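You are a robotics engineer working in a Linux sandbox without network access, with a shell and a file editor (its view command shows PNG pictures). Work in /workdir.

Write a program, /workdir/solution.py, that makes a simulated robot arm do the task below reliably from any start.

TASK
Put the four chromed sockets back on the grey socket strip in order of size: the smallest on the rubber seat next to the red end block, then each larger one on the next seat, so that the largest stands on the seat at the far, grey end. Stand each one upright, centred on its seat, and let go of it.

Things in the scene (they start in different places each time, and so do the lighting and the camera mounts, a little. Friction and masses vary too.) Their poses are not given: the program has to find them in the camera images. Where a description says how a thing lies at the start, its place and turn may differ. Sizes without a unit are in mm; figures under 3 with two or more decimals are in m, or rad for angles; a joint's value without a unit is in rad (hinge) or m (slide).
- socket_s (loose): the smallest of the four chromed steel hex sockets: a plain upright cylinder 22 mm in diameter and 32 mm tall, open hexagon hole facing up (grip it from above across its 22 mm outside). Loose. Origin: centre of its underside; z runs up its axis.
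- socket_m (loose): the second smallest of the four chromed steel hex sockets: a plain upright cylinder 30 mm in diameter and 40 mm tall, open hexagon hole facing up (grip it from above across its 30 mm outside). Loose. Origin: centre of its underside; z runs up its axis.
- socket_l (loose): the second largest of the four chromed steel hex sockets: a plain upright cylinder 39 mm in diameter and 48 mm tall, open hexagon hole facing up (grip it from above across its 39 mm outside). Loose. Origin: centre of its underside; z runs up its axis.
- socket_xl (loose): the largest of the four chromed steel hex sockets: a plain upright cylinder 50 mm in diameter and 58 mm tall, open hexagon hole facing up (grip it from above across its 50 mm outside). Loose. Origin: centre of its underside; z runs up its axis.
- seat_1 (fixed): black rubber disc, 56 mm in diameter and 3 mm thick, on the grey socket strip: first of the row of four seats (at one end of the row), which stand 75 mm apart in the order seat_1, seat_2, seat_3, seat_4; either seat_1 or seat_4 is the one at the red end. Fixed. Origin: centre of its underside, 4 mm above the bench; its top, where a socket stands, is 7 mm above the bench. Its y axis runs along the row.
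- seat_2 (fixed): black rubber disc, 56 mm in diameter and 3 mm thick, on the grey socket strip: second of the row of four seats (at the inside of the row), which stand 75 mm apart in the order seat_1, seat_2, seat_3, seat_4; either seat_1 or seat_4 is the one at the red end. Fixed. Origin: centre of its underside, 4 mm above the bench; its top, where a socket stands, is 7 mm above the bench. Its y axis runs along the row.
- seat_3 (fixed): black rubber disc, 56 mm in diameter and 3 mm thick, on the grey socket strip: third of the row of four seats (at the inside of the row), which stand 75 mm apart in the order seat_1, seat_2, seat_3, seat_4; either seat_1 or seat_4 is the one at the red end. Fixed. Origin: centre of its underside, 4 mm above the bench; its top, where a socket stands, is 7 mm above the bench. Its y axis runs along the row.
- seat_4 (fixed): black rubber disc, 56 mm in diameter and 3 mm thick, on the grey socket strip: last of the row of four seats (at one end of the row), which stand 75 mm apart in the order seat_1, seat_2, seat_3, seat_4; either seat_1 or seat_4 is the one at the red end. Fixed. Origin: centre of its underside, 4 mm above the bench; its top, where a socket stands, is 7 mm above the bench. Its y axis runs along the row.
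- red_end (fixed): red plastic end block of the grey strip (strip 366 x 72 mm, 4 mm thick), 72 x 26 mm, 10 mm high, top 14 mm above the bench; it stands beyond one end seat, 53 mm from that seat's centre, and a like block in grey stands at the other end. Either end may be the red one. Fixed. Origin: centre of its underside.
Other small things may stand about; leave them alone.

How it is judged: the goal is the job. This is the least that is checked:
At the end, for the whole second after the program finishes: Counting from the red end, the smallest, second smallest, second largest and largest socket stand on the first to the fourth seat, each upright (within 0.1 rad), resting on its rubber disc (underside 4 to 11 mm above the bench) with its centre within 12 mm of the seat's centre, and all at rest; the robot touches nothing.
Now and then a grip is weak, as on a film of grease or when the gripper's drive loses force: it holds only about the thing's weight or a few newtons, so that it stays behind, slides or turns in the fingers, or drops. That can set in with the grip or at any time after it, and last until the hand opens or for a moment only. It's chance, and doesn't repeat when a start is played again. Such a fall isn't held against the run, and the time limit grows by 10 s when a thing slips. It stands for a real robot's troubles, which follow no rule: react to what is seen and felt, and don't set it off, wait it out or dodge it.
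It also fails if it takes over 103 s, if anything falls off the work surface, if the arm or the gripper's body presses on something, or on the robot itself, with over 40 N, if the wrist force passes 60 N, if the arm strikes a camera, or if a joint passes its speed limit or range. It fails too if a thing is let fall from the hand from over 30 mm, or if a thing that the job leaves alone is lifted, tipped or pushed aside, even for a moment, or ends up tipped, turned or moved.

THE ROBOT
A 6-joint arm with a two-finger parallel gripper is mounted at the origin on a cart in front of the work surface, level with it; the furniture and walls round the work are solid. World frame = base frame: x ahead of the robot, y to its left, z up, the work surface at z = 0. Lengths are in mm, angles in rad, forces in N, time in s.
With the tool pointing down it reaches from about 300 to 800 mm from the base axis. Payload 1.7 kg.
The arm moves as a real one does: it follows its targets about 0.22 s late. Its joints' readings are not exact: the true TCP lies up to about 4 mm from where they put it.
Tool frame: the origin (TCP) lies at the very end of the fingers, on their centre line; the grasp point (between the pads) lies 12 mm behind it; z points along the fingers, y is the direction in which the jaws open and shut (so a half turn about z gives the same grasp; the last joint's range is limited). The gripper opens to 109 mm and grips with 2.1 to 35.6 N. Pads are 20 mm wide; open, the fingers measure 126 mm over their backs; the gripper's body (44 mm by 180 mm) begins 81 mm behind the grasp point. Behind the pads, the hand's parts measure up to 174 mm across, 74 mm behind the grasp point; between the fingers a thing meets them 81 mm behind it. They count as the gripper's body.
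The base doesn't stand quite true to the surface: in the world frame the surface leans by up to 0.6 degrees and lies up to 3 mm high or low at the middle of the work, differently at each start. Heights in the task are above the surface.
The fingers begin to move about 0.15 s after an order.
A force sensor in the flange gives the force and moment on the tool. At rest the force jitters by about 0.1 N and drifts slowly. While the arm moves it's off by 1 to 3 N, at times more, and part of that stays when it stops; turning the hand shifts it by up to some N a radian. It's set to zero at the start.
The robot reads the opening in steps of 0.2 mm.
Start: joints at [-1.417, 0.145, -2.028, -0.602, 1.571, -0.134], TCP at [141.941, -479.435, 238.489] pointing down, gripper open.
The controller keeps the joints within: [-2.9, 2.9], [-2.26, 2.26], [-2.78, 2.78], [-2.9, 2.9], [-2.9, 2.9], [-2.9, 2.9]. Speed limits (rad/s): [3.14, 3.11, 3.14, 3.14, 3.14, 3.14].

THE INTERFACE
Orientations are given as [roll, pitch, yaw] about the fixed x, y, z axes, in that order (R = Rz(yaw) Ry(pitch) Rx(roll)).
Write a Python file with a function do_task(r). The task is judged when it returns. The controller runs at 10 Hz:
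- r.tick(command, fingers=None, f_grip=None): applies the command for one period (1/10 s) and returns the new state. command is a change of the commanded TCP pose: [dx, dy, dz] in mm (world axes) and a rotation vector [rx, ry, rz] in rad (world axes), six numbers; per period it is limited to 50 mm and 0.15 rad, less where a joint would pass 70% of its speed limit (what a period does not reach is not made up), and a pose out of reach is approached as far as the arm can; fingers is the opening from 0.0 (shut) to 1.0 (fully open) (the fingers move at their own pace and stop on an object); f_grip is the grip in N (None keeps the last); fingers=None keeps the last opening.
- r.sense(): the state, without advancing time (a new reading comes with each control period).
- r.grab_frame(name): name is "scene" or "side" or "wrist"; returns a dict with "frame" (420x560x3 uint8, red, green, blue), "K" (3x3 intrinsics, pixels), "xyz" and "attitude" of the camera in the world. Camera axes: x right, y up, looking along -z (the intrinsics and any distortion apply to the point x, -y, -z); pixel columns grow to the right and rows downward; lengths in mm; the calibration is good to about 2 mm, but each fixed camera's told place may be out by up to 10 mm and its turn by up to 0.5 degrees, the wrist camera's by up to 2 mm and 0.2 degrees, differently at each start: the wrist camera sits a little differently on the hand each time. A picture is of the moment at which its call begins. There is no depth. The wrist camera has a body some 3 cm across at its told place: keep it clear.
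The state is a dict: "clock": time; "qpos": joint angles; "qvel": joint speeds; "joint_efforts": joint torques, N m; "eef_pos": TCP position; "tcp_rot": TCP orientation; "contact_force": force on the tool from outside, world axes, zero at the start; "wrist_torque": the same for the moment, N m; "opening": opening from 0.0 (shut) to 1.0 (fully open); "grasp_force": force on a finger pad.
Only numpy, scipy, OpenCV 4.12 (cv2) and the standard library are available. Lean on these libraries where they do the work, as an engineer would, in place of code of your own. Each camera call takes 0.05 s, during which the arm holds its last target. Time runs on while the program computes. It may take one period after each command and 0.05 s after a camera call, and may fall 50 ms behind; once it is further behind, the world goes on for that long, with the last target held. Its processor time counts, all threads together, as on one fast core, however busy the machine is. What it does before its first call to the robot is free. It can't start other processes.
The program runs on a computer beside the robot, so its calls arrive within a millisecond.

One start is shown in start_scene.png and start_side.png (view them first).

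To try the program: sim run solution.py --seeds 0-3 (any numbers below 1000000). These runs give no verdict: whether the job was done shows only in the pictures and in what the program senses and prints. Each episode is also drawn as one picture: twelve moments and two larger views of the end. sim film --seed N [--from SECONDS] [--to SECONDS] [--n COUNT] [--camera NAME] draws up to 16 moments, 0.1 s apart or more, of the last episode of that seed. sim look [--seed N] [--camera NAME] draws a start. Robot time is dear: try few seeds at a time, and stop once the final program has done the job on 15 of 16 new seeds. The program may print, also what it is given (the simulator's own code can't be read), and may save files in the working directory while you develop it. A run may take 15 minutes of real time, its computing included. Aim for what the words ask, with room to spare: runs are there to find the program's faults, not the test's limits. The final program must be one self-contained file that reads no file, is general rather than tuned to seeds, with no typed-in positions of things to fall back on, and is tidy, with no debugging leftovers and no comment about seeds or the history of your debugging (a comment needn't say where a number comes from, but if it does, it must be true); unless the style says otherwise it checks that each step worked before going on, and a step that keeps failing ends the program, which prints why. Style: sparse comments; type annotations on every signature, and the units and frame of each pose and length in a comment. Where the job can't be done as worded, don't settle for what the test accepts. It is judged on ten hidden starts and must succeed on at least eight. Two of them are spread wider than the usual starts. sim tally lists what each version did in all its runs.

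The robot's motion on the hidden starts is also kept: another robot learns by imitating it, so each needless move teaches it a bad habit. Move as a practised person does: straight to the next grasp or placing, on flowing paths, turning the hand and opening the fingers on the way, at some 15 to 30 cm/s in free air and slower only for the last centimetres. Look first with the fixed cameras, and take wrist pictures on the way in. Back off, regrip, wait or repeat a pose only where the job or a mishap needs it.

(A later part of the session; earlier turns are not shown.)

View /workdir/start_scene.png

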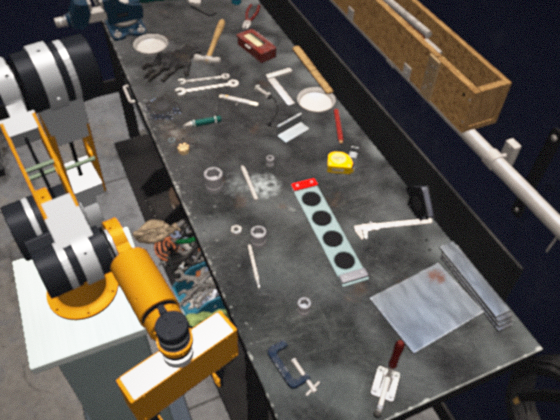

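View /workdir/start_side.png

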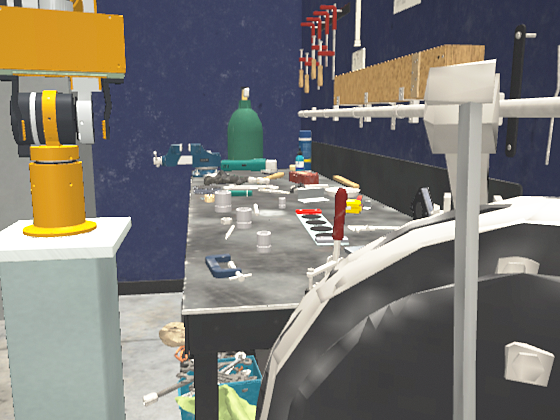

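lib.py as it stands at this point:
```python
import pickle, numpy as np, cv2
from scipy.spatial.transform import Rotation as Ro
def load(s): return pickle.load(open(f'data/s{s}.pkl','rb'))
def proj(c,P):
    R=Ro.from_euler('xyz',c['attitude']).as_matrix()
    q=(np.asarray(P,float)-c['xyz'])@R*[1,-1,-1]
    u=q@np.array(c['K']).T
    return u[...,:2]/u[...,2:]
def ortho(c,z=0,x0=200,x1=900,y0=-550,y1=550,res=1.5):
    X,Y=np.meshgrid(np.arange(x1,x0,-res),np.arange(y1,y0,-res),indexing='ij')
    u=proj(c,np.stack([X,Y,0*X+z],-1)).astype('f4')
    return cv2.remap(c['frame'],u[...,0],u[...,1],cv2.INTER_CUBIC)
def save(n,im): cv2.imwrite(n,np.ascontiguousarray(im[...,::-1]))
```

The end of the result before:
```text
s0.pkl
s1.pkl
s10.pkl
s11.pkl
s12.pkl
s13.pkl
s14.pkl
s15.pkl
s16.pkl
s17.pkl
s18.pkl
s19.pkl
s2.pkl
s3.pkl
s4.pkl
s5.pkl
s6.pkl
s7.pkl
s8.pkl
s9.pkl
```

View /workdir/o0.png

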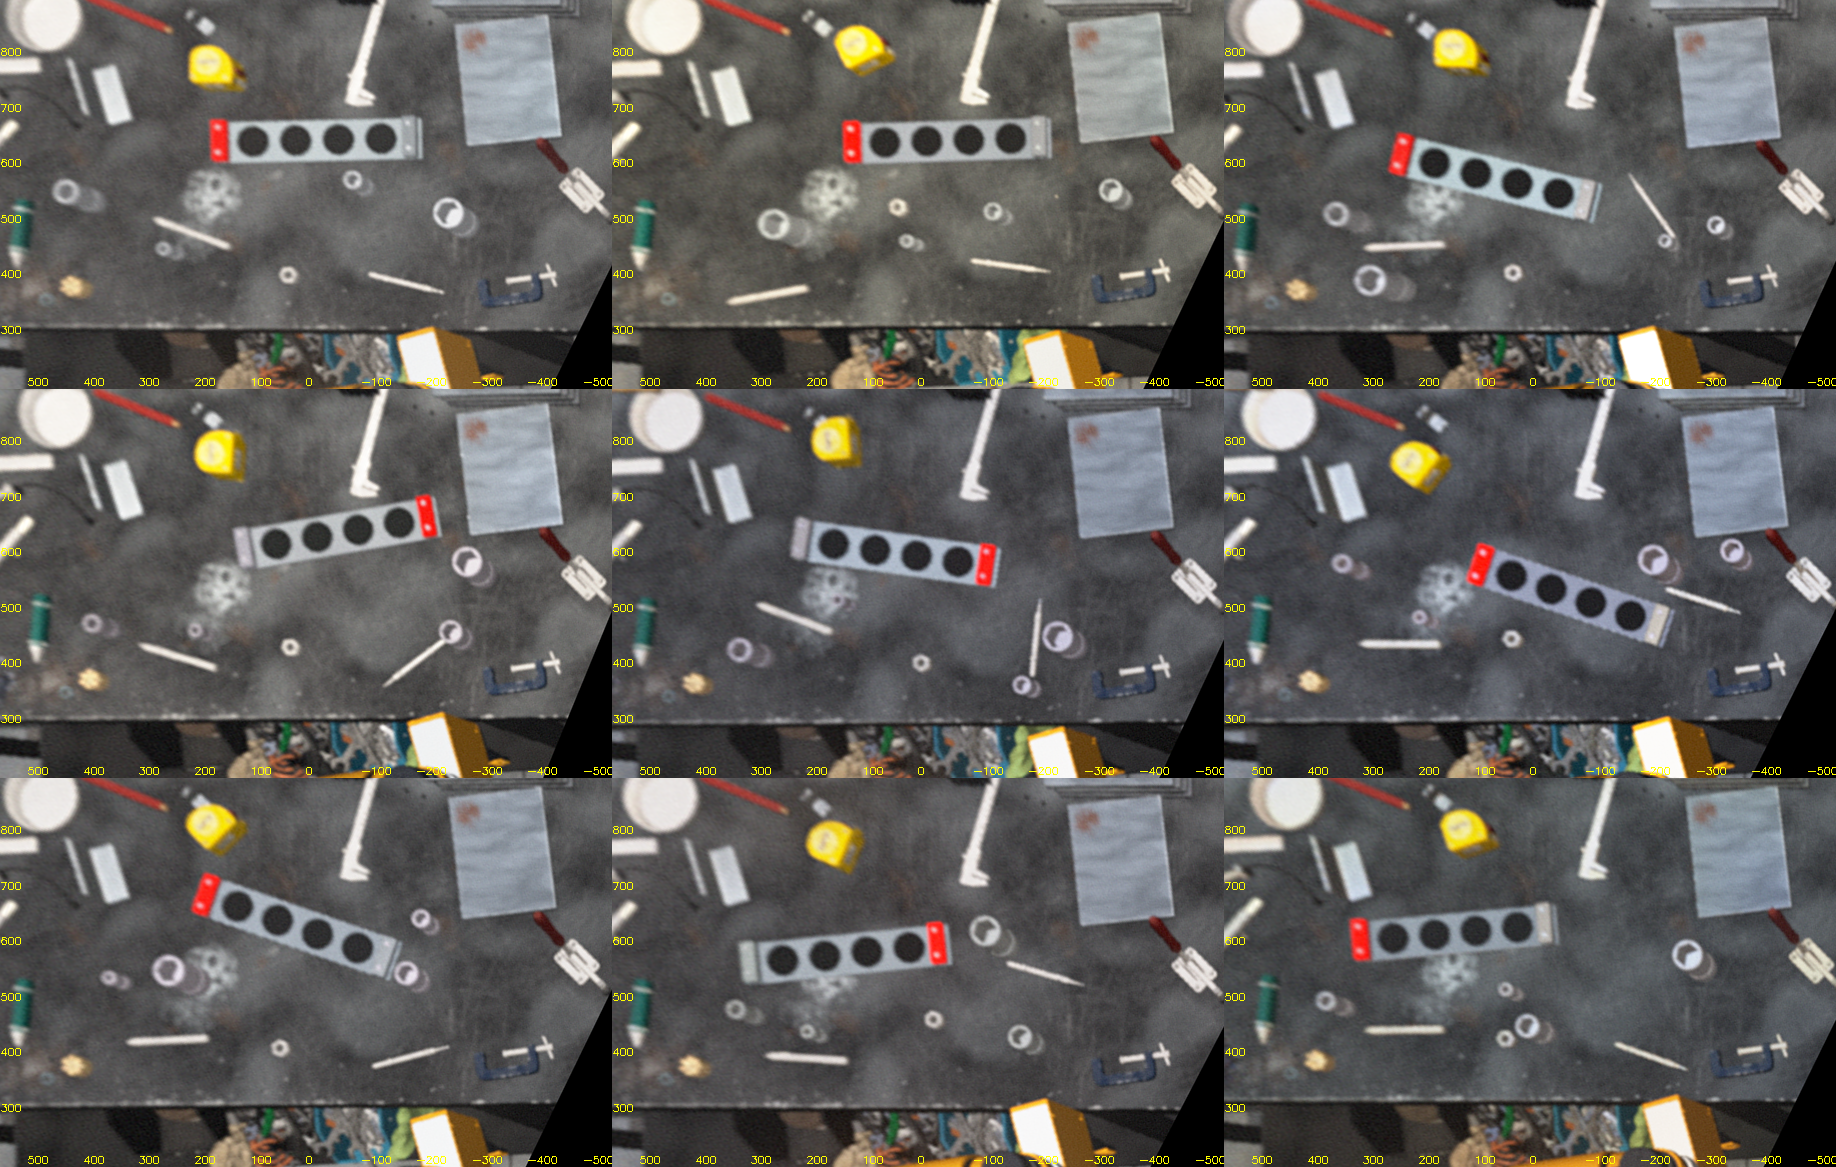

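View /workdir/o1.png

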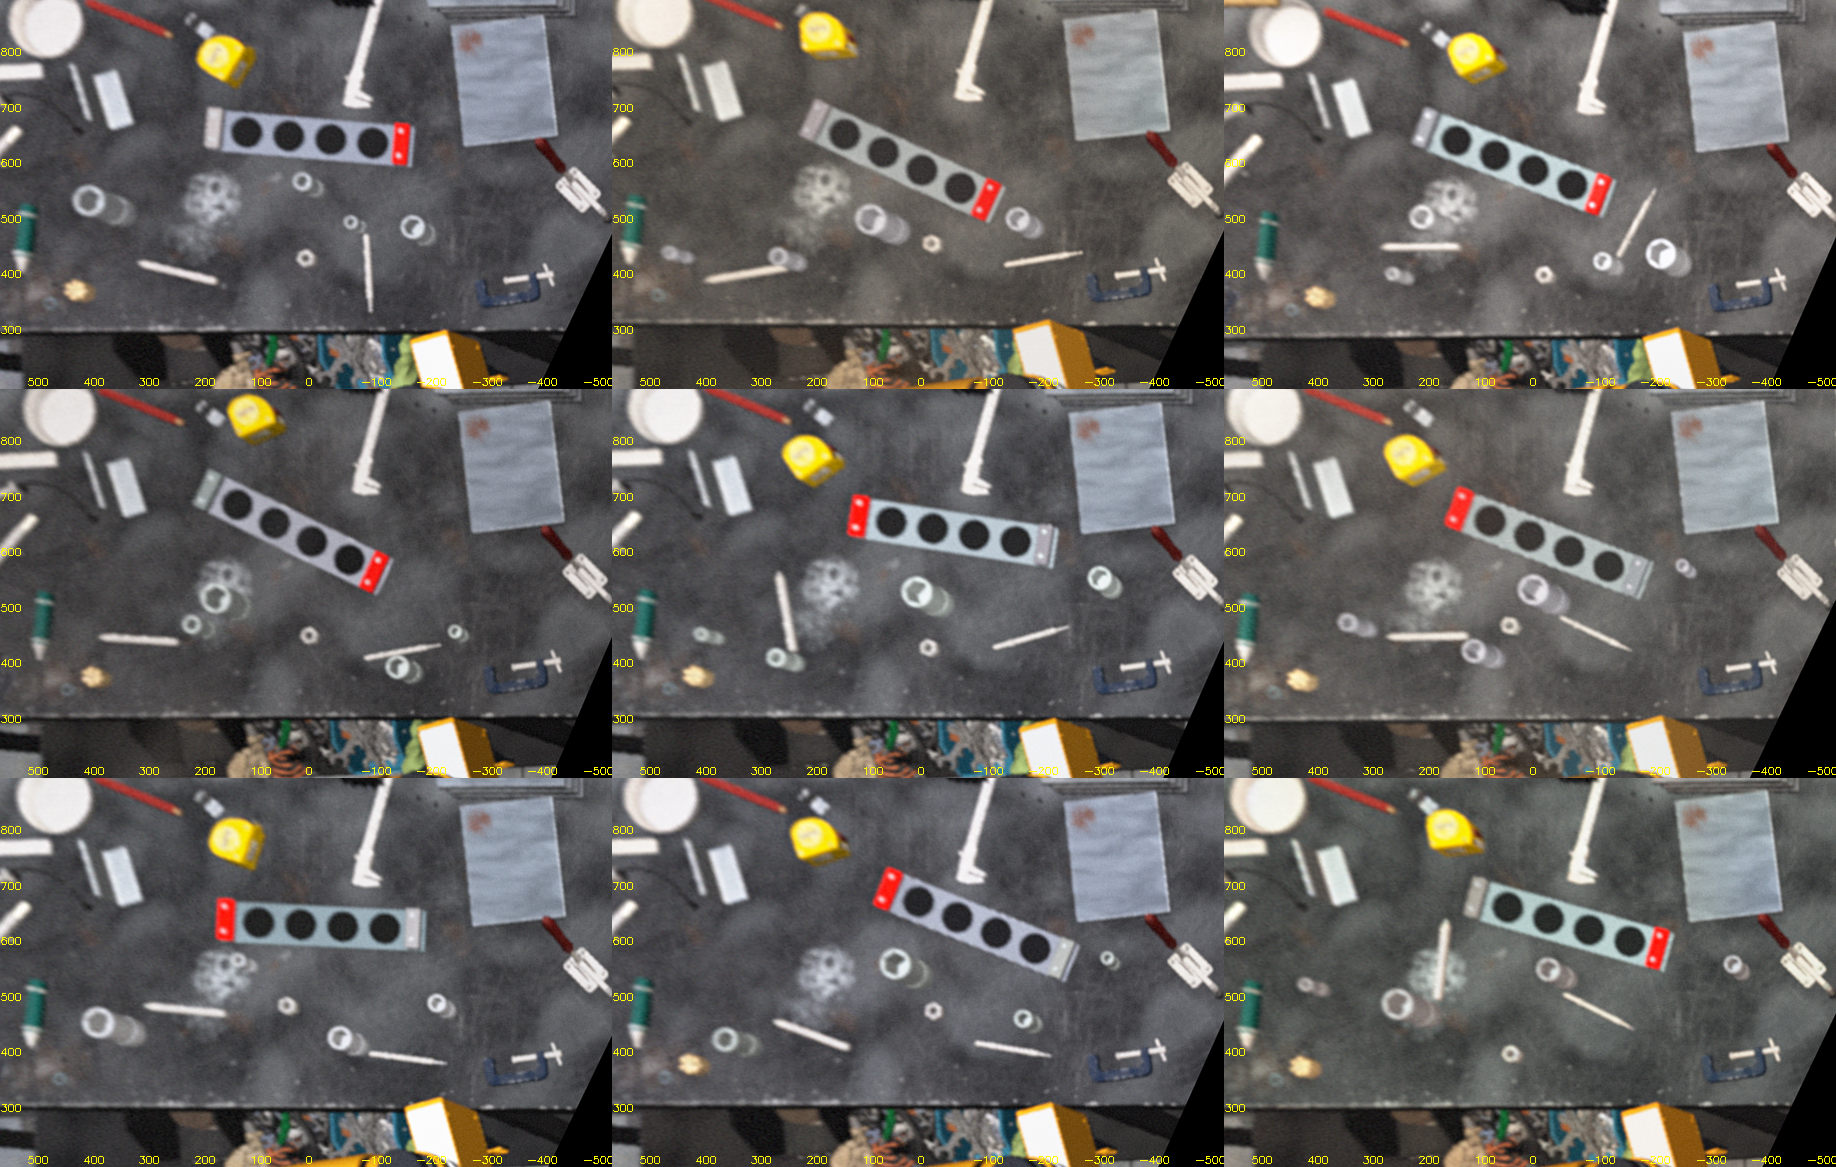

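```bash
cd /workdir; python3 - <<'E'
from lib import *
ims=[]
for s in range(12):
    c=load(s)['side']; u=proj(c,[480,0,20]).astype(int)
    im=c['frame'][u[1]-50:u[1]+60,u[0]-75:u[0]+85]
    ims.append(cv2.resize(im,None,fx=3,fy=3,interpolation=cv2.INTER_CUBIC))
save('o0.png',np.vstack([np.hstack(ims[i:i+4]) for i in (0,4,8)]))
ims=[]
for s in (0,4,10,15):
    c=load(s)['scene']; u=proj(c,[480,0,20]).astype(int)
    im=c['frame'][u[1]-110:u[1]+110,u[0]-90:u[0]+120]
    ims.append(cv2.resize(im,None,fx=3,fy=3,interpolation=cv2.INTER_CUBIC))
save('o1.png',np.vstack([np.hstack(ims[i:i+2]) for i in (0,2)]))
d=load(0);print((d['scene']['frame'].astype(float)-d['scene2']['frame']).std())
E
```

View /workdir/o0.png

View /workdir/o1.png

```text
4.578596874928543
```

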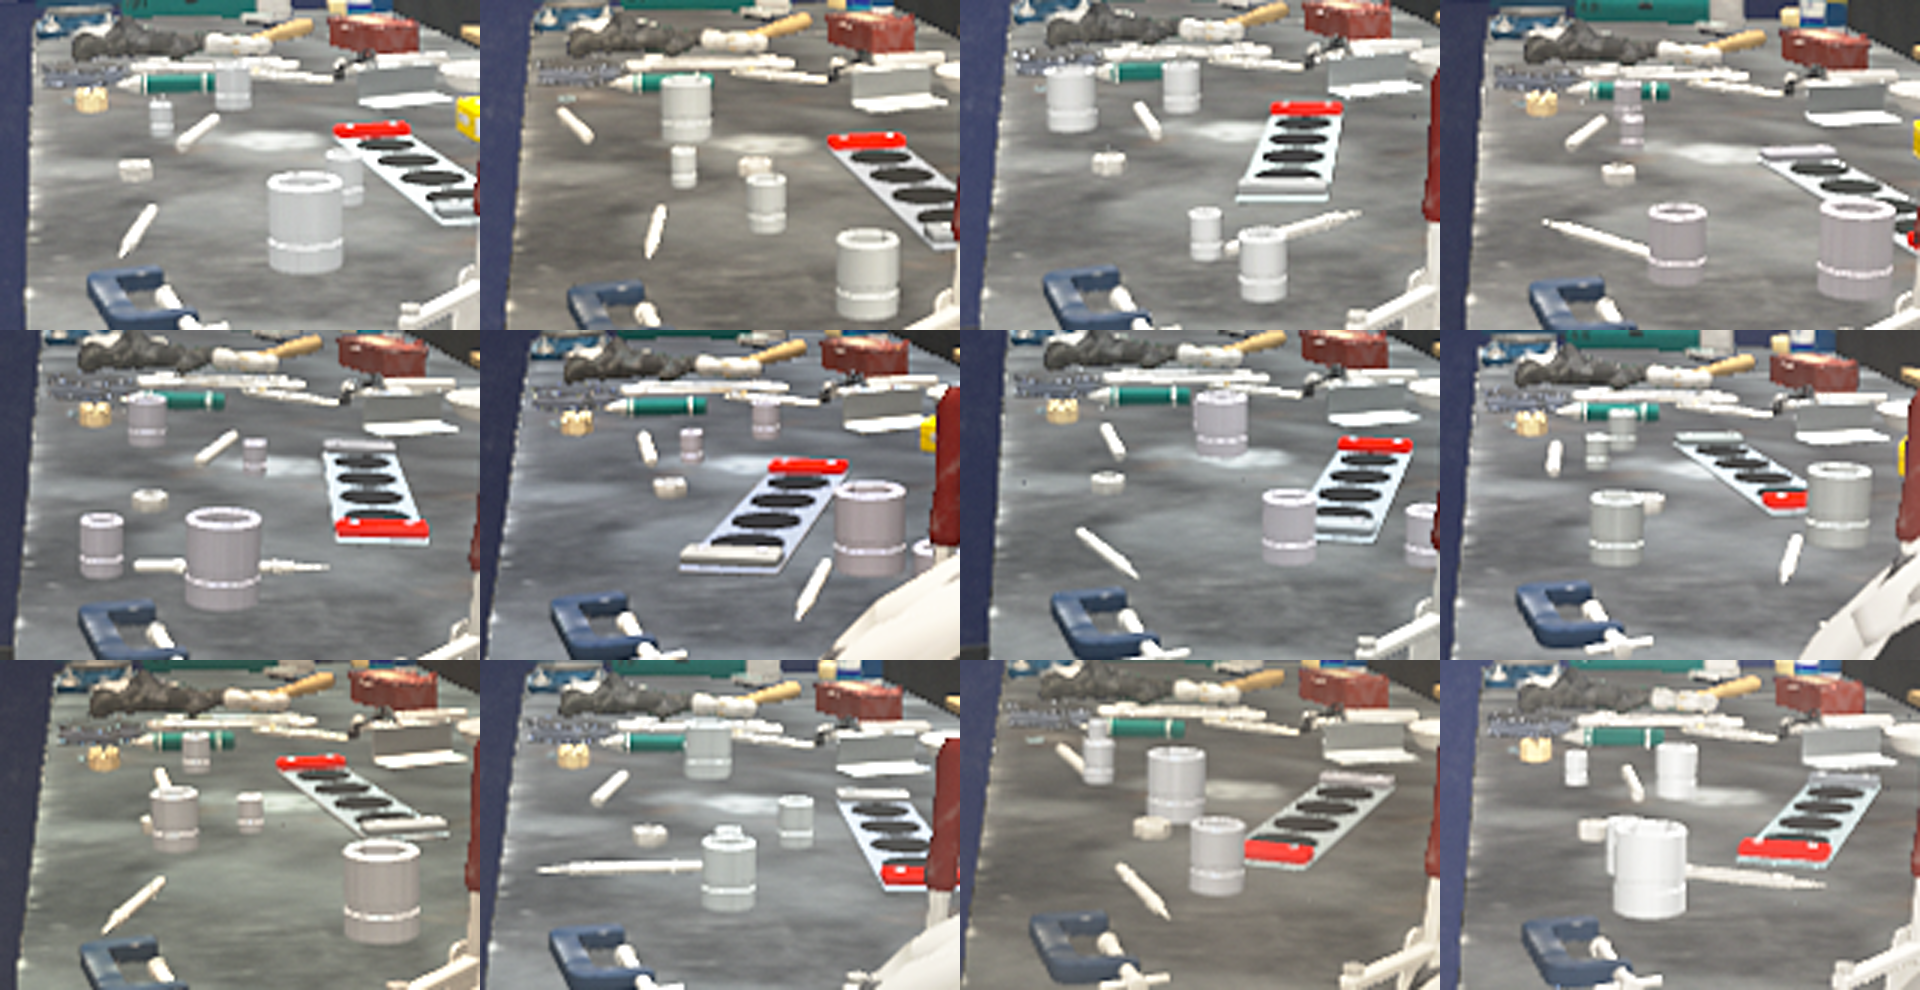

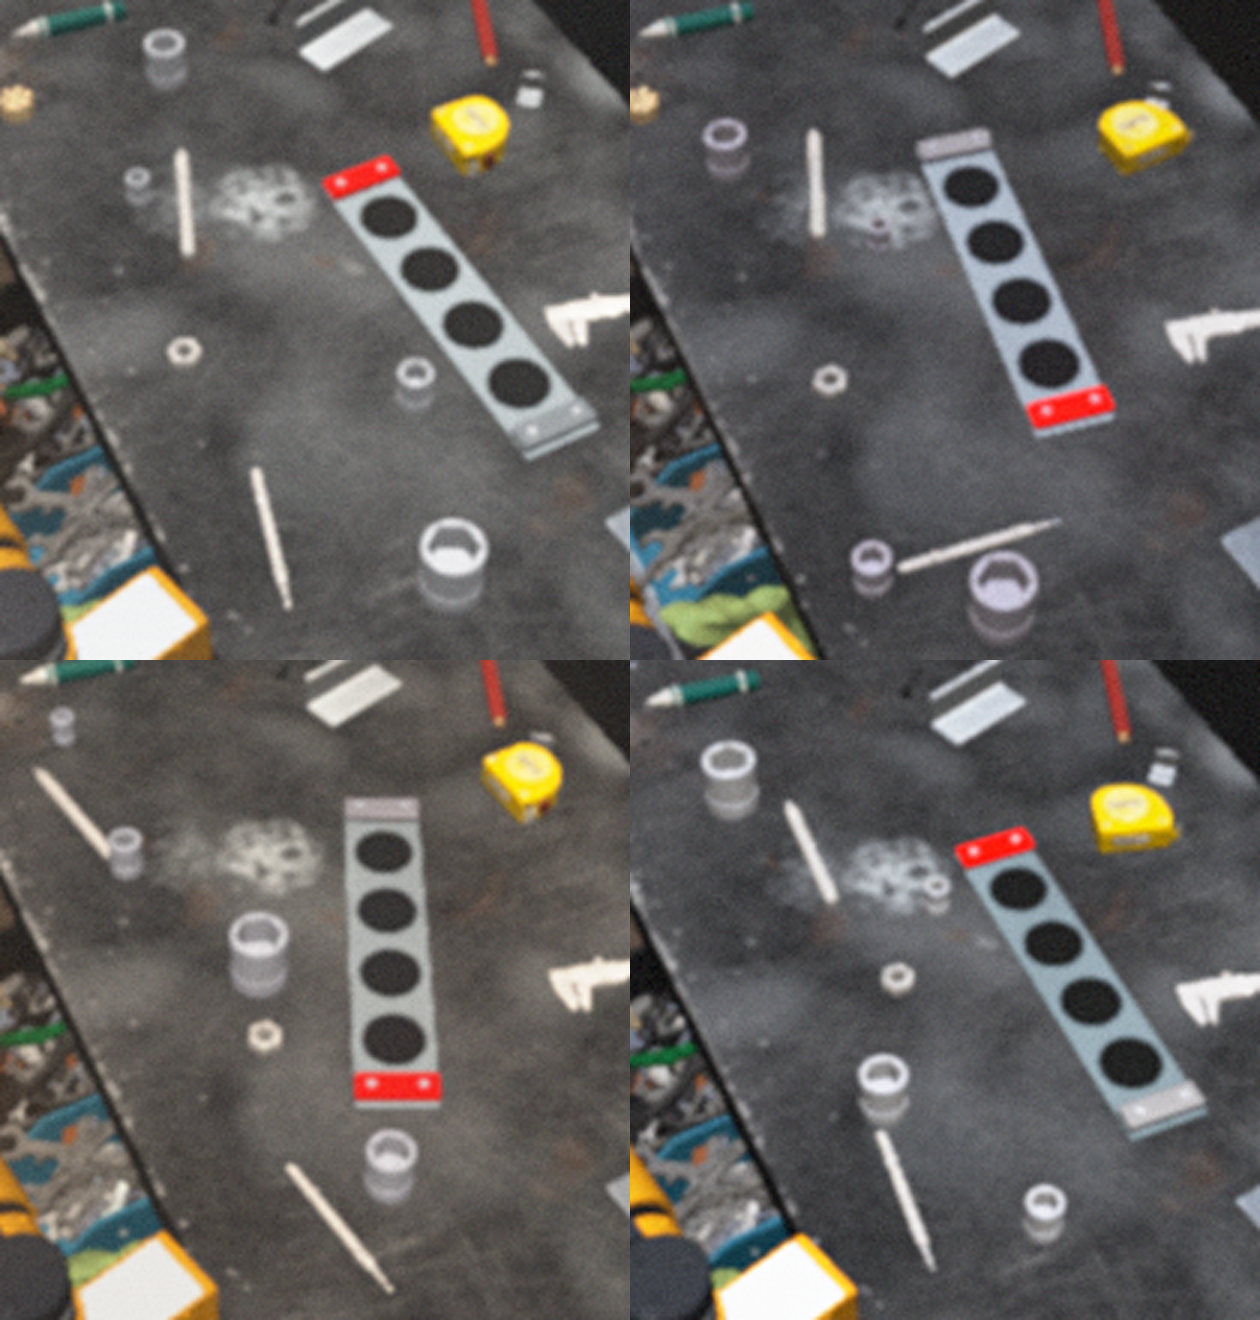

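```bash
cd /workdir; cat > cap1.py <<'E'
import pickle, numpy as np
def do_task(r):
    sc=r.grab_frame('scene'); tag='%.2f'%sc['xyz'][0]
    s=r.sense(); cmd=np.r_[s['eef_pos'],s['tcp_rot'][2]]
    log=[];pics=[]
    def go(p,n,fing=None,every=0):
        nonlocal cmd
        a=cmd.copy();p=np.array(p,float)
        for i in range(1,n+1):
            t=i/n;t=t*t*(3-2*t);q=a+(p-a)*t;d=q-cmd;cmd=q
            s=r.tick([*d[:3],0,0,d[3]],fing); log.append((cmd.copy(),s))
            if every and i%every==0: pics.append((r.grab_frame('wrist'),s))
    go([480,-280,170,-1.57],18,None,6)
    go([480,330,170,-1.57],30,None,3)
    go([480,330,170,-1.57],4,None,4)
    go([600,50,110,-1.57],16,0.4,4)
    go([600,50,110,-1.57],6,None,6)
    ex={n:r.grab_frame(n) for n in ('scene','side')}
    go([600,50,110,-1.57],12,0.0,12)
    pickle.dump((log,pics,ex),open(f'data/w{tag}.pkl','wb'))
    print('TAG',tag)
E
for s in 4 10; do sim run cap1.py --seeds $s ; done | tee out.txt;  python3 - <<'E'
import re,os,pickle
t=open('out.txt').read()
for s,tag in re.findall(r'seed (\d+):.*?TAG (\S+)',t,re.S): os.rename(f'data/w{tag}.pkl',f'data/w{s}.pkl')
from lib import *
log,pics,ex=pickle.load(open('data/w4.pkl','rb'))
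np.set_printoptions(precision=2,suppress=True,linewidth=200)
for c,s in log: print('%.2f'%s['clock'],c,s['eef_pos'],s['tcp_rot'][2].round(3),s['contact_force'],round(s['opening'],3),round(s['grasp_force'],1))
for c,s in pics:
    R=Ro.from_euler('xyz',s['tcp_rot']).as_matrix(); print((c['xyz']-s['eef_pos'])@R)
ims=[p[0]['frame'] for p in pics]; print(len(ims))
ims=[ims[i] for i in (2,4,6,8,9,10,12,13,15,17,18,19)]
save('o0.png',np.vstack([np.hstack(ims[i:i+3]) for i in (0,3,6,9)]))
E
ls pics
```

View /workdir/o0.png

```text
seed 4: ran (11.05 s)
  peaks (forces smoothed over 0.04 s; joint_speed as a share of its limit): {'wrist_N': 0.67, 'joint_speed': 0.28}
  printed:
    TAG 113.93
seed 4 drawn, picture: /workdir/pics/film_21_4.png
1 run
seed 10: ran (11.05 s)
  peaks (forces smoothed over 0.04 s; joint_speed as a share of its limit): {'wrist_N': 0.67, 'joint_speed': 0.28}
  printed:
    TAG 91.15
seed 10 drawn, picture: /workdir/pics/film_22_10.png
1 run
0.15 [ 144.89 -477.19  237.04   -1.29] [ 141.87 -478.99  237.68] -1.283 [ 0.15 -0.05  0.17] 1.0 0.0
0.25 [ 153.47 -472.14  235.32   -1.29] [ 142.27 -478.86  237.67] -1.285 [-0.21  0.27  0.53] 1.0 0.0
0.35 [ 166.92 -464.23  232.63   -1.3 ] [ 146.31 -476.7   236.56] -1.291 [-0.41 -0.16  0.15] 1.0 0.0
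0.45 [ 184.54 -453.86  229.11   -1.32] [ 155.16 -471.53  234.38] -1.298 [-0.37  1.19  0.33] 1.0 0.0
0.55 [ 205.65 -441.44  224.89   -1.34] [ 168.3  -464.03  232.08] -1.308 [-1.38  0.13 -0.92] 1.0 0.0
0.65 [ 229.54 -427.38  220.11   -1.36] [ 185.25 -454.38  228.9 ] -1.322 [0.13 0.26 0.29] 1.0 0.0
0.80 [ 255.51 -412.1   214.91   -1.38] [ 214.1  -437.52  224.05] -1.343 [1.02 0.65 0.74] 1.0 0.0
0.90 [ 282.88 -396.    209.44   -1.4 ] [ 232.84 -427.04  222.34] -1.362 [ 1.27  0.66 -0.46] 1.0 0.0
1.00 [ 310.94 -379.48  203.82   -1.43] [ 255.78 -414.12  218.67] -1.382 [ 0.15  0.42 -0.36] 1.0 0.0
1.10 [ 339.   -362.97  198.21   -1.45] [ 281.64 -399.15  213.44] -1.403 [0.21 0.66 0.73] 1.0 0.0
1.20 [ 366.36 -346.87  192.73   -1.47] [ 308.38 -382.55  207.08] -1.426 [-0.39  0.03 -0.63] 1.0 0.0
1.30 [ 392.34 -331.58  187.54   -1.5 ] [ 334.54 -364.67  199.44] -1.448 [-0.14  1.38  0.29] 1.0 0.0
1.45 [ 416.22 -317.53  182.76   -1.52] [ 371.59 -342.36  191.63] -1.476 [ 1.48  1.04 -0.51] 1.0 0.0
1.55 [ 437.33 -305.11  178.54   -1.53] [ 391.42 -330.48  187.8 ] -1.496 [-0.49  0.25 -0.28] 1.0 0.0
1.65 [ 454.95 -294.74  175.01   -1.55] [ 412.09 -318.52  184.04] -1.514 [-0.25 -0.67 -0.03] 1.0 0.0
1.75 [ 468.4  -286.82  172.32   -1.56] [ 431.77 -306.76  179.91] -1.53 [ 1.   -0.51  0.15] 1.0 0.0
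1.85 [ 476.99 -281.77  170.6    -1.57] [ 448.78 -296.4   176.22] -1.543 [0.87 1.41 0.07] 1.0 0.0
1.95 [ 480.   -280.    170.     -1.57] [ 461.98 -288.27  173.35] -1.554 [-0.12  1.33  0.85] 1.0 0.0
2.10 [ 480.   -278.01  170.     -1.57] [ 473.76 -281.86  171.23] -1.564 [-0.2   0.84  0.59] 1.0 0.0
2.20 [ 480.   -272.23  170.     -1.57] [ 477.21 -280.27  171.12] -1.568 [-0.14  1.52  0.38] 1.0 0.0
2.30 [ 480.   -262.92  170.     -1.57] [ 479.23 -277.81  171.43] -1.57 [-1.04  0.76 -0.33] 1.0 0.0
2.45 [ 480.   -250.36  170.     -1.57] [ 480.71 -269.49  169.94] -1.571 [ 0.52 -0.08  0.58] 1.0 0.0
2.55 [ 480.   -234.81  170.     -1.57] [ 480.34 -261.28  169.61] -1.571 [-0.07 -0.32 -0.12] 1.0 0.0
2.65 [ 480.   -216.56  170.     -1.57] [ 480.36 -249.67  170.25] -1.571 [0.09 0.29 0.99] 1.0 0.0
2.80 [ 480.   -195.87  170.     -1.57] [ 480.52 -228.1   171.02] -1.569 [0.21 0.54 0.42] 1.0 0.0
2.90 [ 480.   -173.    170.     -1.57] [ 480.64 -213.83  171.15] -1.571 [0.37 0.39 0.78] 1.0 0.0
3.00 [ 480.   -148.24  170.     -1.57] [ 480.58 -195.38  170.87] -1.571 [ 0.    1.   -0.46] 1.0 0.0
3.15 [ 480.   -121.85  170.     -1.57] [ 480.69 -164.59  171.07] -1.569 [0.29 1.37 0.35] 1.0 0.0
3.25 [480.   -94.11 170.    -1.57] [ 480.81 -145.39  171.18] -1.571 [ 0.46  1.02 -0.6 ] 1.0 0.0
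3.35 [480.   -65.28 170.    -1.57] [ 480.87 -122.1   171.02] -1.571 [1.6  2.   0.71] 1.0 0.0
3.50 [480.   -35.64 170.    -1.57] [480.89 -84.95 171.18] -1.569 [ 0.72  1.18 -0.14] 1.0 0.0
3.60 [480.    -5.45 170.    -1.57] [480.93 -62.64 171.24] -1.571 [1.77 1.58 0.74] 1.0 0.0
3.70 [480.    25.   170.    -1.57] [481.02 -36.63 171.17] -1.571 [-0.05  0.31  0.14] 1.0 0.0
3.85 [480.    55.45 170.    -1.57] [480.96   3.66 171.21] -1.569 [ 0.25  0.93 -0.08] 1.0 0.0
3.95 [480.    85.64 170.    -1.57] [480.19  27.22 171.2 ] -1.57 [-0.96  0.17 -0.37] 1.0 0.0
4.05 [480.   115.28 170.    -1.57] [479.16  53.85 171.87] -1.571 [-0.03  0.72 -1.26] 1.0 0.0
4.20 [480.   144.11 170.    -1.57] [480.55  93.97 173.86] -1.568 [ 1.44  0.35 -0.1 ] 1.0 0.0
4.30 [480.   171.85 170.    -1.57] [480.33 116.79 173.78] -1.57 [ 1.14 -0.47 -1.7 ] 1.0 0.0
4.40 [480.   198.24 170.    -1.57] [480.48 141.93 173.93] -1.57 [-0.26  0.67  0.25] 1.0 0.0
4.55 [480.   223.   170.    -1.57] [480.24 178.76 173.79] -1.568 [ 0.22  1.6  -0.71] 1.0 0.0
4.65 [480.   245.87 170.    -1.57] [479.98 198.99 173.75] -1.569 [ 1.38  0.65 -0.02] 1.0 0.0
4.75 [480.   266.56 170.    -1.57] [480.11 220.59 174.01] -1.57 [ 0.57 -0.24  0.64] 1.0 0.0
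4.90 [480.   284.81 170.    -1.57] [479.84 250.8  173.79] -1.568 [ 1.49  1.26 -0.3 ] 1.0 0.0
5.00 [480.   300.36 170.    -1.57] [479.74 266.43 173.13] -1.569 [ 0.57  1.63 -0.09] 1.0 0.0
5.10 [480.   312.92 170.    -1.57] [480.28 282.24 172.51] -1.57 [ 0.72  1.55 -0.68] 1.0 0.0
5.25 [480.   322.23 170.    -1.57] [480.22 302.53 171.18] -1.569 [ 0.44  1.01 -0.11] 1.0 0.0
5.35 [480.   328.01 170.    -1.57] [480.07 311.69 170.81] -1.57 [-0.33  0.31 -0.81] 1.0 0.0
5.45 [480.   330.   170.    -1.57] [480.2  319.48 170.97] -1.57 [ 0.33  0.59 -0.76] 1.0 0.0
5.60 [480.   330.   170.    -1.57] [480.09 326.5  170.82] -1.57 [ 0.22  1.66 -0.4 ] 1.0 0.0
5.70 [480.   330.   170.    -1.57] [480.07 328.21 170.84] -1.57 [0.59 0.8  0.16] 1.0 0.0
5.80 [480.   330.   170.    -1.57] [480.14 328.86 170.95] -1.57 [ 0.13  0.83 -0.35] 1.0 0.0
5.90 [480.   330.   170.    -1.57] [480.17 329.13 170.99] -1.57 [0.26 0.75 0.15] 1.0 0.0
6.05 [481.35 326.86 169.33  -1.57] [480.14 329.3  170.9 ] -1.57 [ 0.43  0.99 -0.26] 1.0 0.0
6.15 [485.16 317.97 167.42  -1.57] [480.13 329.29 170.86] -1.57 [ 0.24  1.21 -0.62] 0.969 0.0
6.25 [491.07 304.16 164.46  -1.57] [481.9  326.44 170.71] -1.567 [-0.06  1.95  1.36] 0.843 0.0
6.35 [498.75 286.25 160.62  -1.57] [485.98 317.25 168.83] -1.567 [-1.09  0.93  0.33] 0.701 0.0
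6.50 [507.83 265.06 156.08  -1.57] [494.41 296.68 163.77] -1.57 [-0.01  1.53  0.33] 0.485 0.0
6.60 [517.97 241.41 151.02  -1.57] [500.75 282.39 160.79] -1.57 [0.47 2.23 0.36] 0.41 0.0
6.70 [528.81 216.11 145.6   -1.57] [508.89 263.87 156.89] -1.569 [ 0.3   0.9  -0.53] 0.401 0.0
6.80 [540.   190.   140.    -1.57] [518.56 241.76 152.15] -1.569 [-0.43  2.83 -0.55] 0.401 0.0
6.95 [551.19 163.89 134.4   -1.57] [533.09 207.34 144.51] -1.572 [0.52 2.16 1.13] 0.401 0.0
7.05 [562.03 138.59 128.98  -1.57] [541.54 187.29 140.23] -1.571 [0.71 2.12 0.68] 0.401 0.0
7.15 [572.17 114.94 123.92  -1.57] [549.46 164.41 133.91] -1.57 [ 0.07  0.49 -0.2 ] 0.401 0.0
7.25 [581.25  93.75 119.38  -1.57] [558.38 140.58 127.64] -1.571 [ 0.37  1.71 -0.57] 0.401 0.0
7.40 [588.93  75.84 115.54  -1.57] [571.76 108.69 120.61] -1.573 [-0.12  0.91 -0.23] 0.401 0.0
7.50 [594.84  62.03 112.58  -1.57] [578.91  92.85 117.65] -1.572 [-0.76  1.49  0.31] 0.401 0.0
7.60 [598.65  53.14 110.67  -1.57] [586.7   78.02 115.73] -1.571 [0.75 1.66 0.48] 0.401 0.0
7.70 [600.    50.   110.    -1.57] [592.68  65.27 113.42] -1.571 [1.06 1.64 0.18] 0.401 0.0
7.85 [600.    50.   110.    -1.57] [597.61  54.1  111.17] -1.571 [0.72 1.5  0.23] 0.401 0.0
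7.95 [600.    50.   110.    -1.57] [598.94  51.53 110.93] -1.57 [0.13 2.72 0.02] 0.401 0.0
8.05 [600.    50.   110.    -1.57] [599.56  50.66 111.06] -1.57 [ 0.6   2.05 -0.32] 0.401 0.0
8.15 [600.    50.   110.    -1.57] [599.85  50.28 111.13] -1.569 [ 0.17  1.91 -0.28] 0.401 0.0
8.25 [600.    50.   110.    -1.57] [599.95  50.03 111.03] -1.569 [ 0.67  2.29 -0.07] 0.401 0.0
8.35 [600.    50.   110.    -1.57] [599.99  49.81 110.95] -1.57 [ 0.21  2.3  -0.29] 0.401 0.0
8.60 [600.    50.   110.    -1.57] [600.05  49.6  110.87] -1.57 [ 0.47  1.96 -0.44] 0.401 0.0
8.70 [600.    50.   110.    -1.57] [600.05  49.57 110.84] -1.57 [ 0.55  2.13 -0.52] 0.369 0.0
8.80 [600.    50.   110.    -1.57] [600.05  49.54 110.83] -1.57 [ 0.7   2.06 -0.25] 0.243 0.0
8.90 [600.    50.   110.    -1.57] [600.06  49.55 110.85] -1.57 [ 0.48  1.87 -0.23] 0.102 0.0
9.00 [600.    50.   110.    -1.57] [600.05  49.54 110.83] -1.57 [ 0.65  1.69 -0.38] 0.014 0.0
9.10 [600.    50.   110.    -1.57] [600.05  49.54 110.83] -1.57 [ 0.6   2.03 -0.09] 0.005 0.0
9.20 [600.    50.   110.    -1.57] [600.04  49.53 110.82] -1.57 [0.49 1.97 0.03] 0.005 0.0
9.30 [600.    50.   110.    -1.57] [600.05  49.54 110.82] -1.57 [ 0.43  1.77 -0.19] 0.005 0.0
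9.40 [600.    50.   110.    -1.57] [600.06  49.5  110.83] -1.57 [ 0.55  1.63 -0.32] 0.005 0.0
9.50 [600.    50.   110.    -1.57] [600.05  49.52 110.81] -1.57 [ 0.51  1.66 -0.2 ] 0.005 0.0
9.60 [600.    50.   110.    -1.57] [600.05  49.53 110.84] -1.57 [ 0.44  1.8  -0.37] 0.005 0.0
9.70 [600.    50.   110.    -1.57] [600.06  49.53 110.84] -1.57 [ 0.43  1.87 -0.07] 0.005 0.0
[  70.75    5.31 -163.59]
[  70.75    5.3  -163.59]
[  70.75    5.31 -163.55]
[  70.74    5.3  -163.56]
[  70.75    5.31 -163.58]
[  70.76    5.31 -163.55]
[  70.75    5.32 -163.56]
[  70.75    5.31 -163.57]
[  70.75    5.3  -163.59]
[  70.76    5.32 -163.56]
[  70.76    5.3  -163.56]
[  70.76    5.3  -163.57]
[  70.77    5.3  -163.58]
[  70.75    5.31 -163.58]
[  70.74    5.32 -163.58]
[  70.76    5.31 -163.56]
[  70.75    5.31 -163.59]
[  70.74    5.31 -163.55]
[  70.74    5.31 -163.57]
[  70.75    5.31 -163.56]
20
film_21_4.png
film_22_10.png
look_1.png
look_2.png
look_3.png
look_4.png
look_5.png
```

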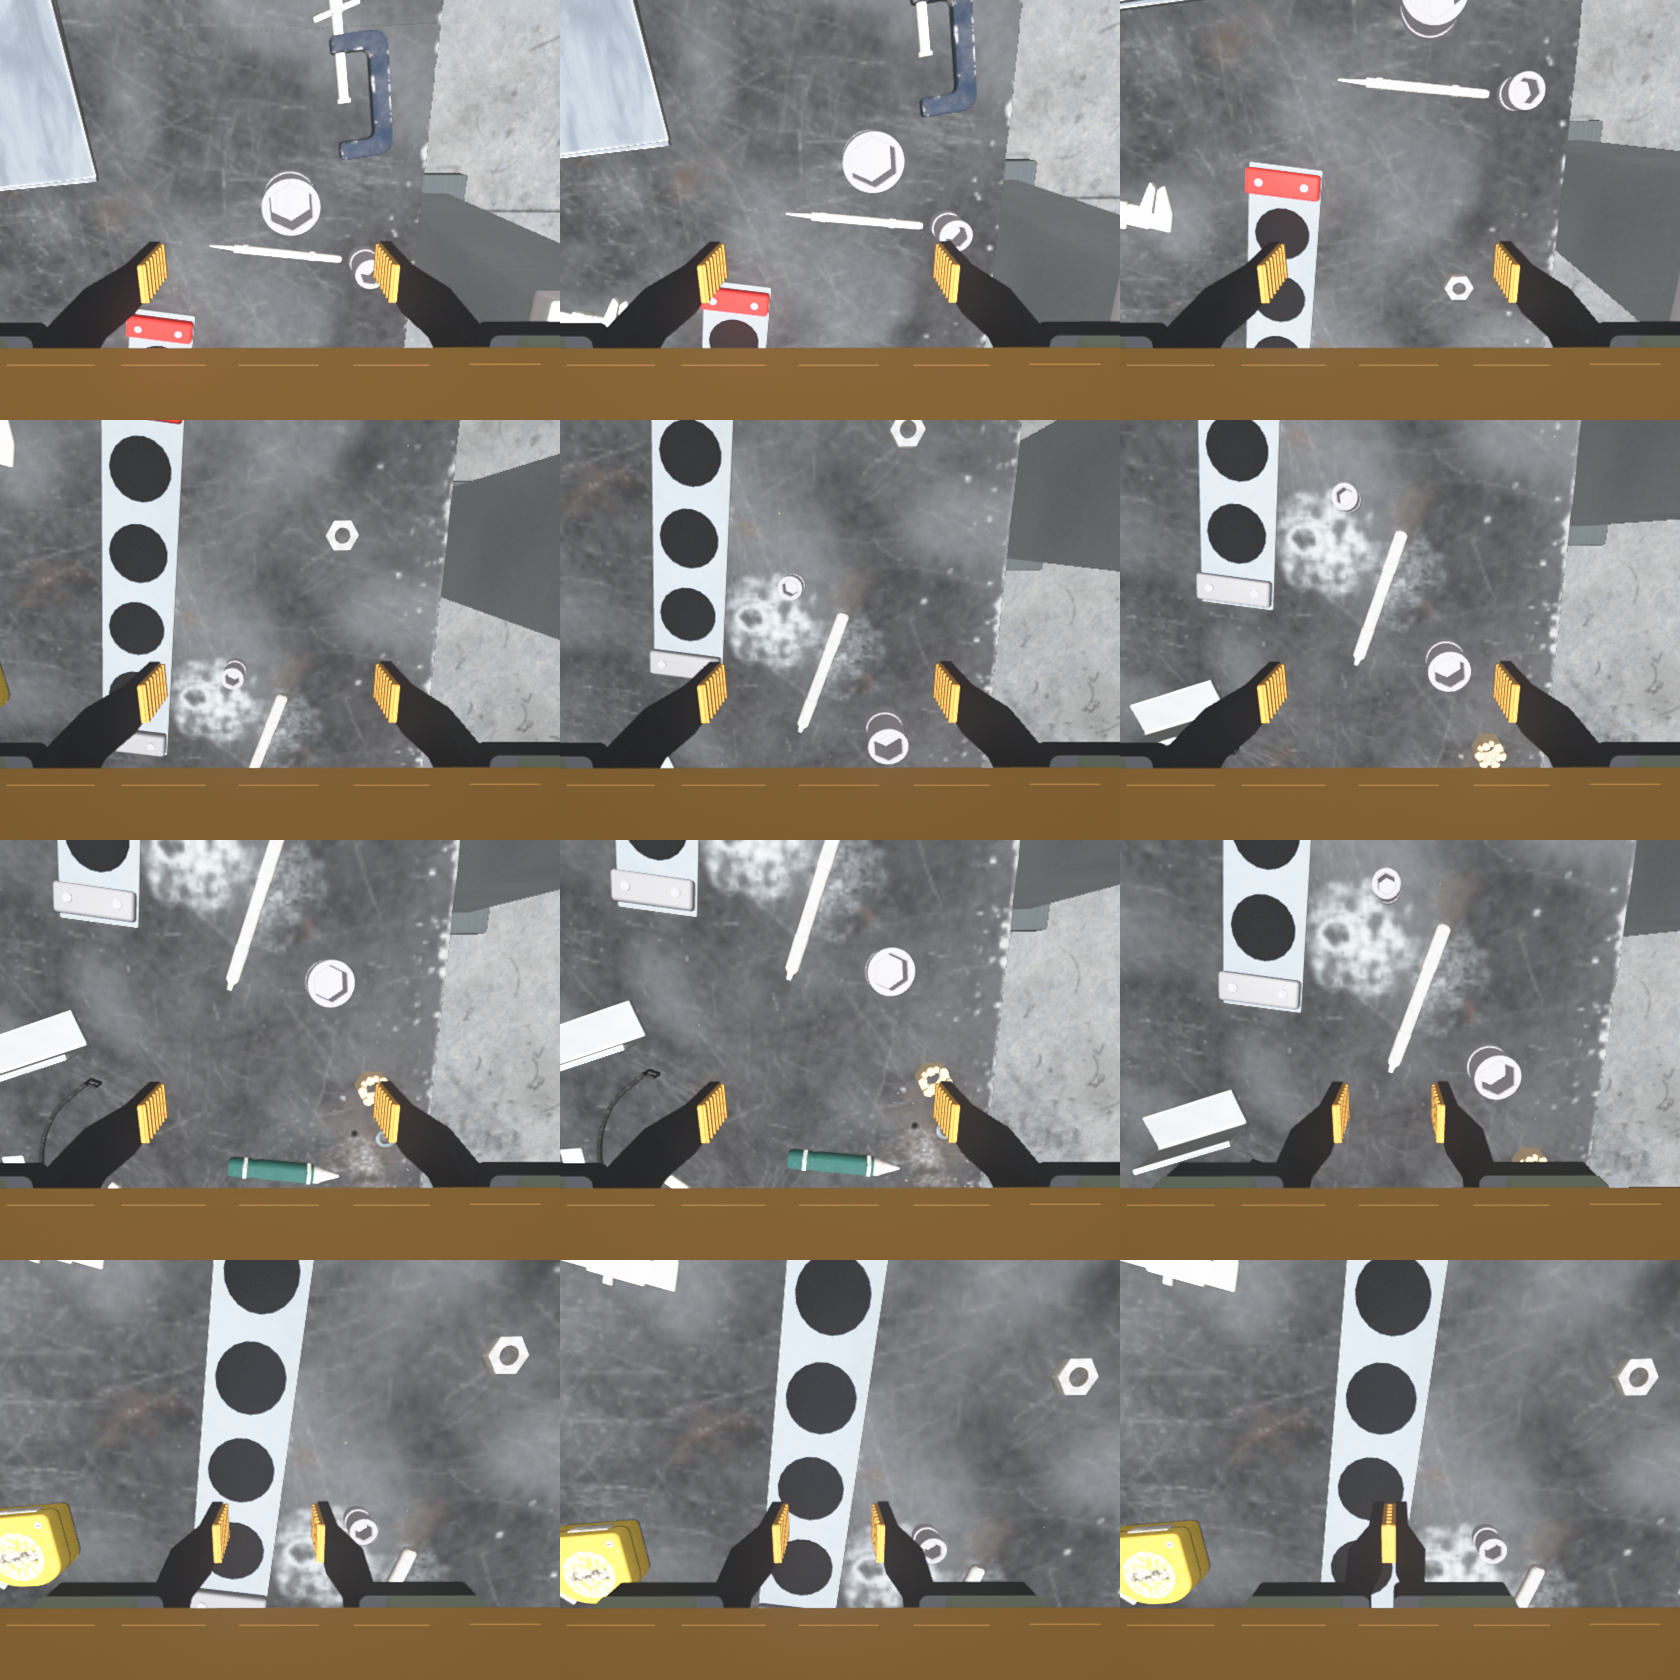

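View /workdir/pics/film_21_4.png

```bash
cd /workdir; python3 - <<'E'
from lib import *
log,pics,ex=pickle.load(open('data/w10.pkl','rb'))
ims=[p[0]['frame'] for p in pics]
ims=[ims[i] for i in (2,5,6,7,9,12)]
log,pics,ex=pickle.load(open('data/w4.pkl','rb'))
ims+=[ex['scene']['frame'],ex['side']['frame'],cv2.resize(pics[4][0]['frame'][110:250,260:446],(560,420),interpolation=cv2.INTER_CUBIC)]
save('o0.png',np.vstack([np.hstack(ims[i:i+3]) for i in (0,3,6)]))
E
```

View /workdir/o0.png

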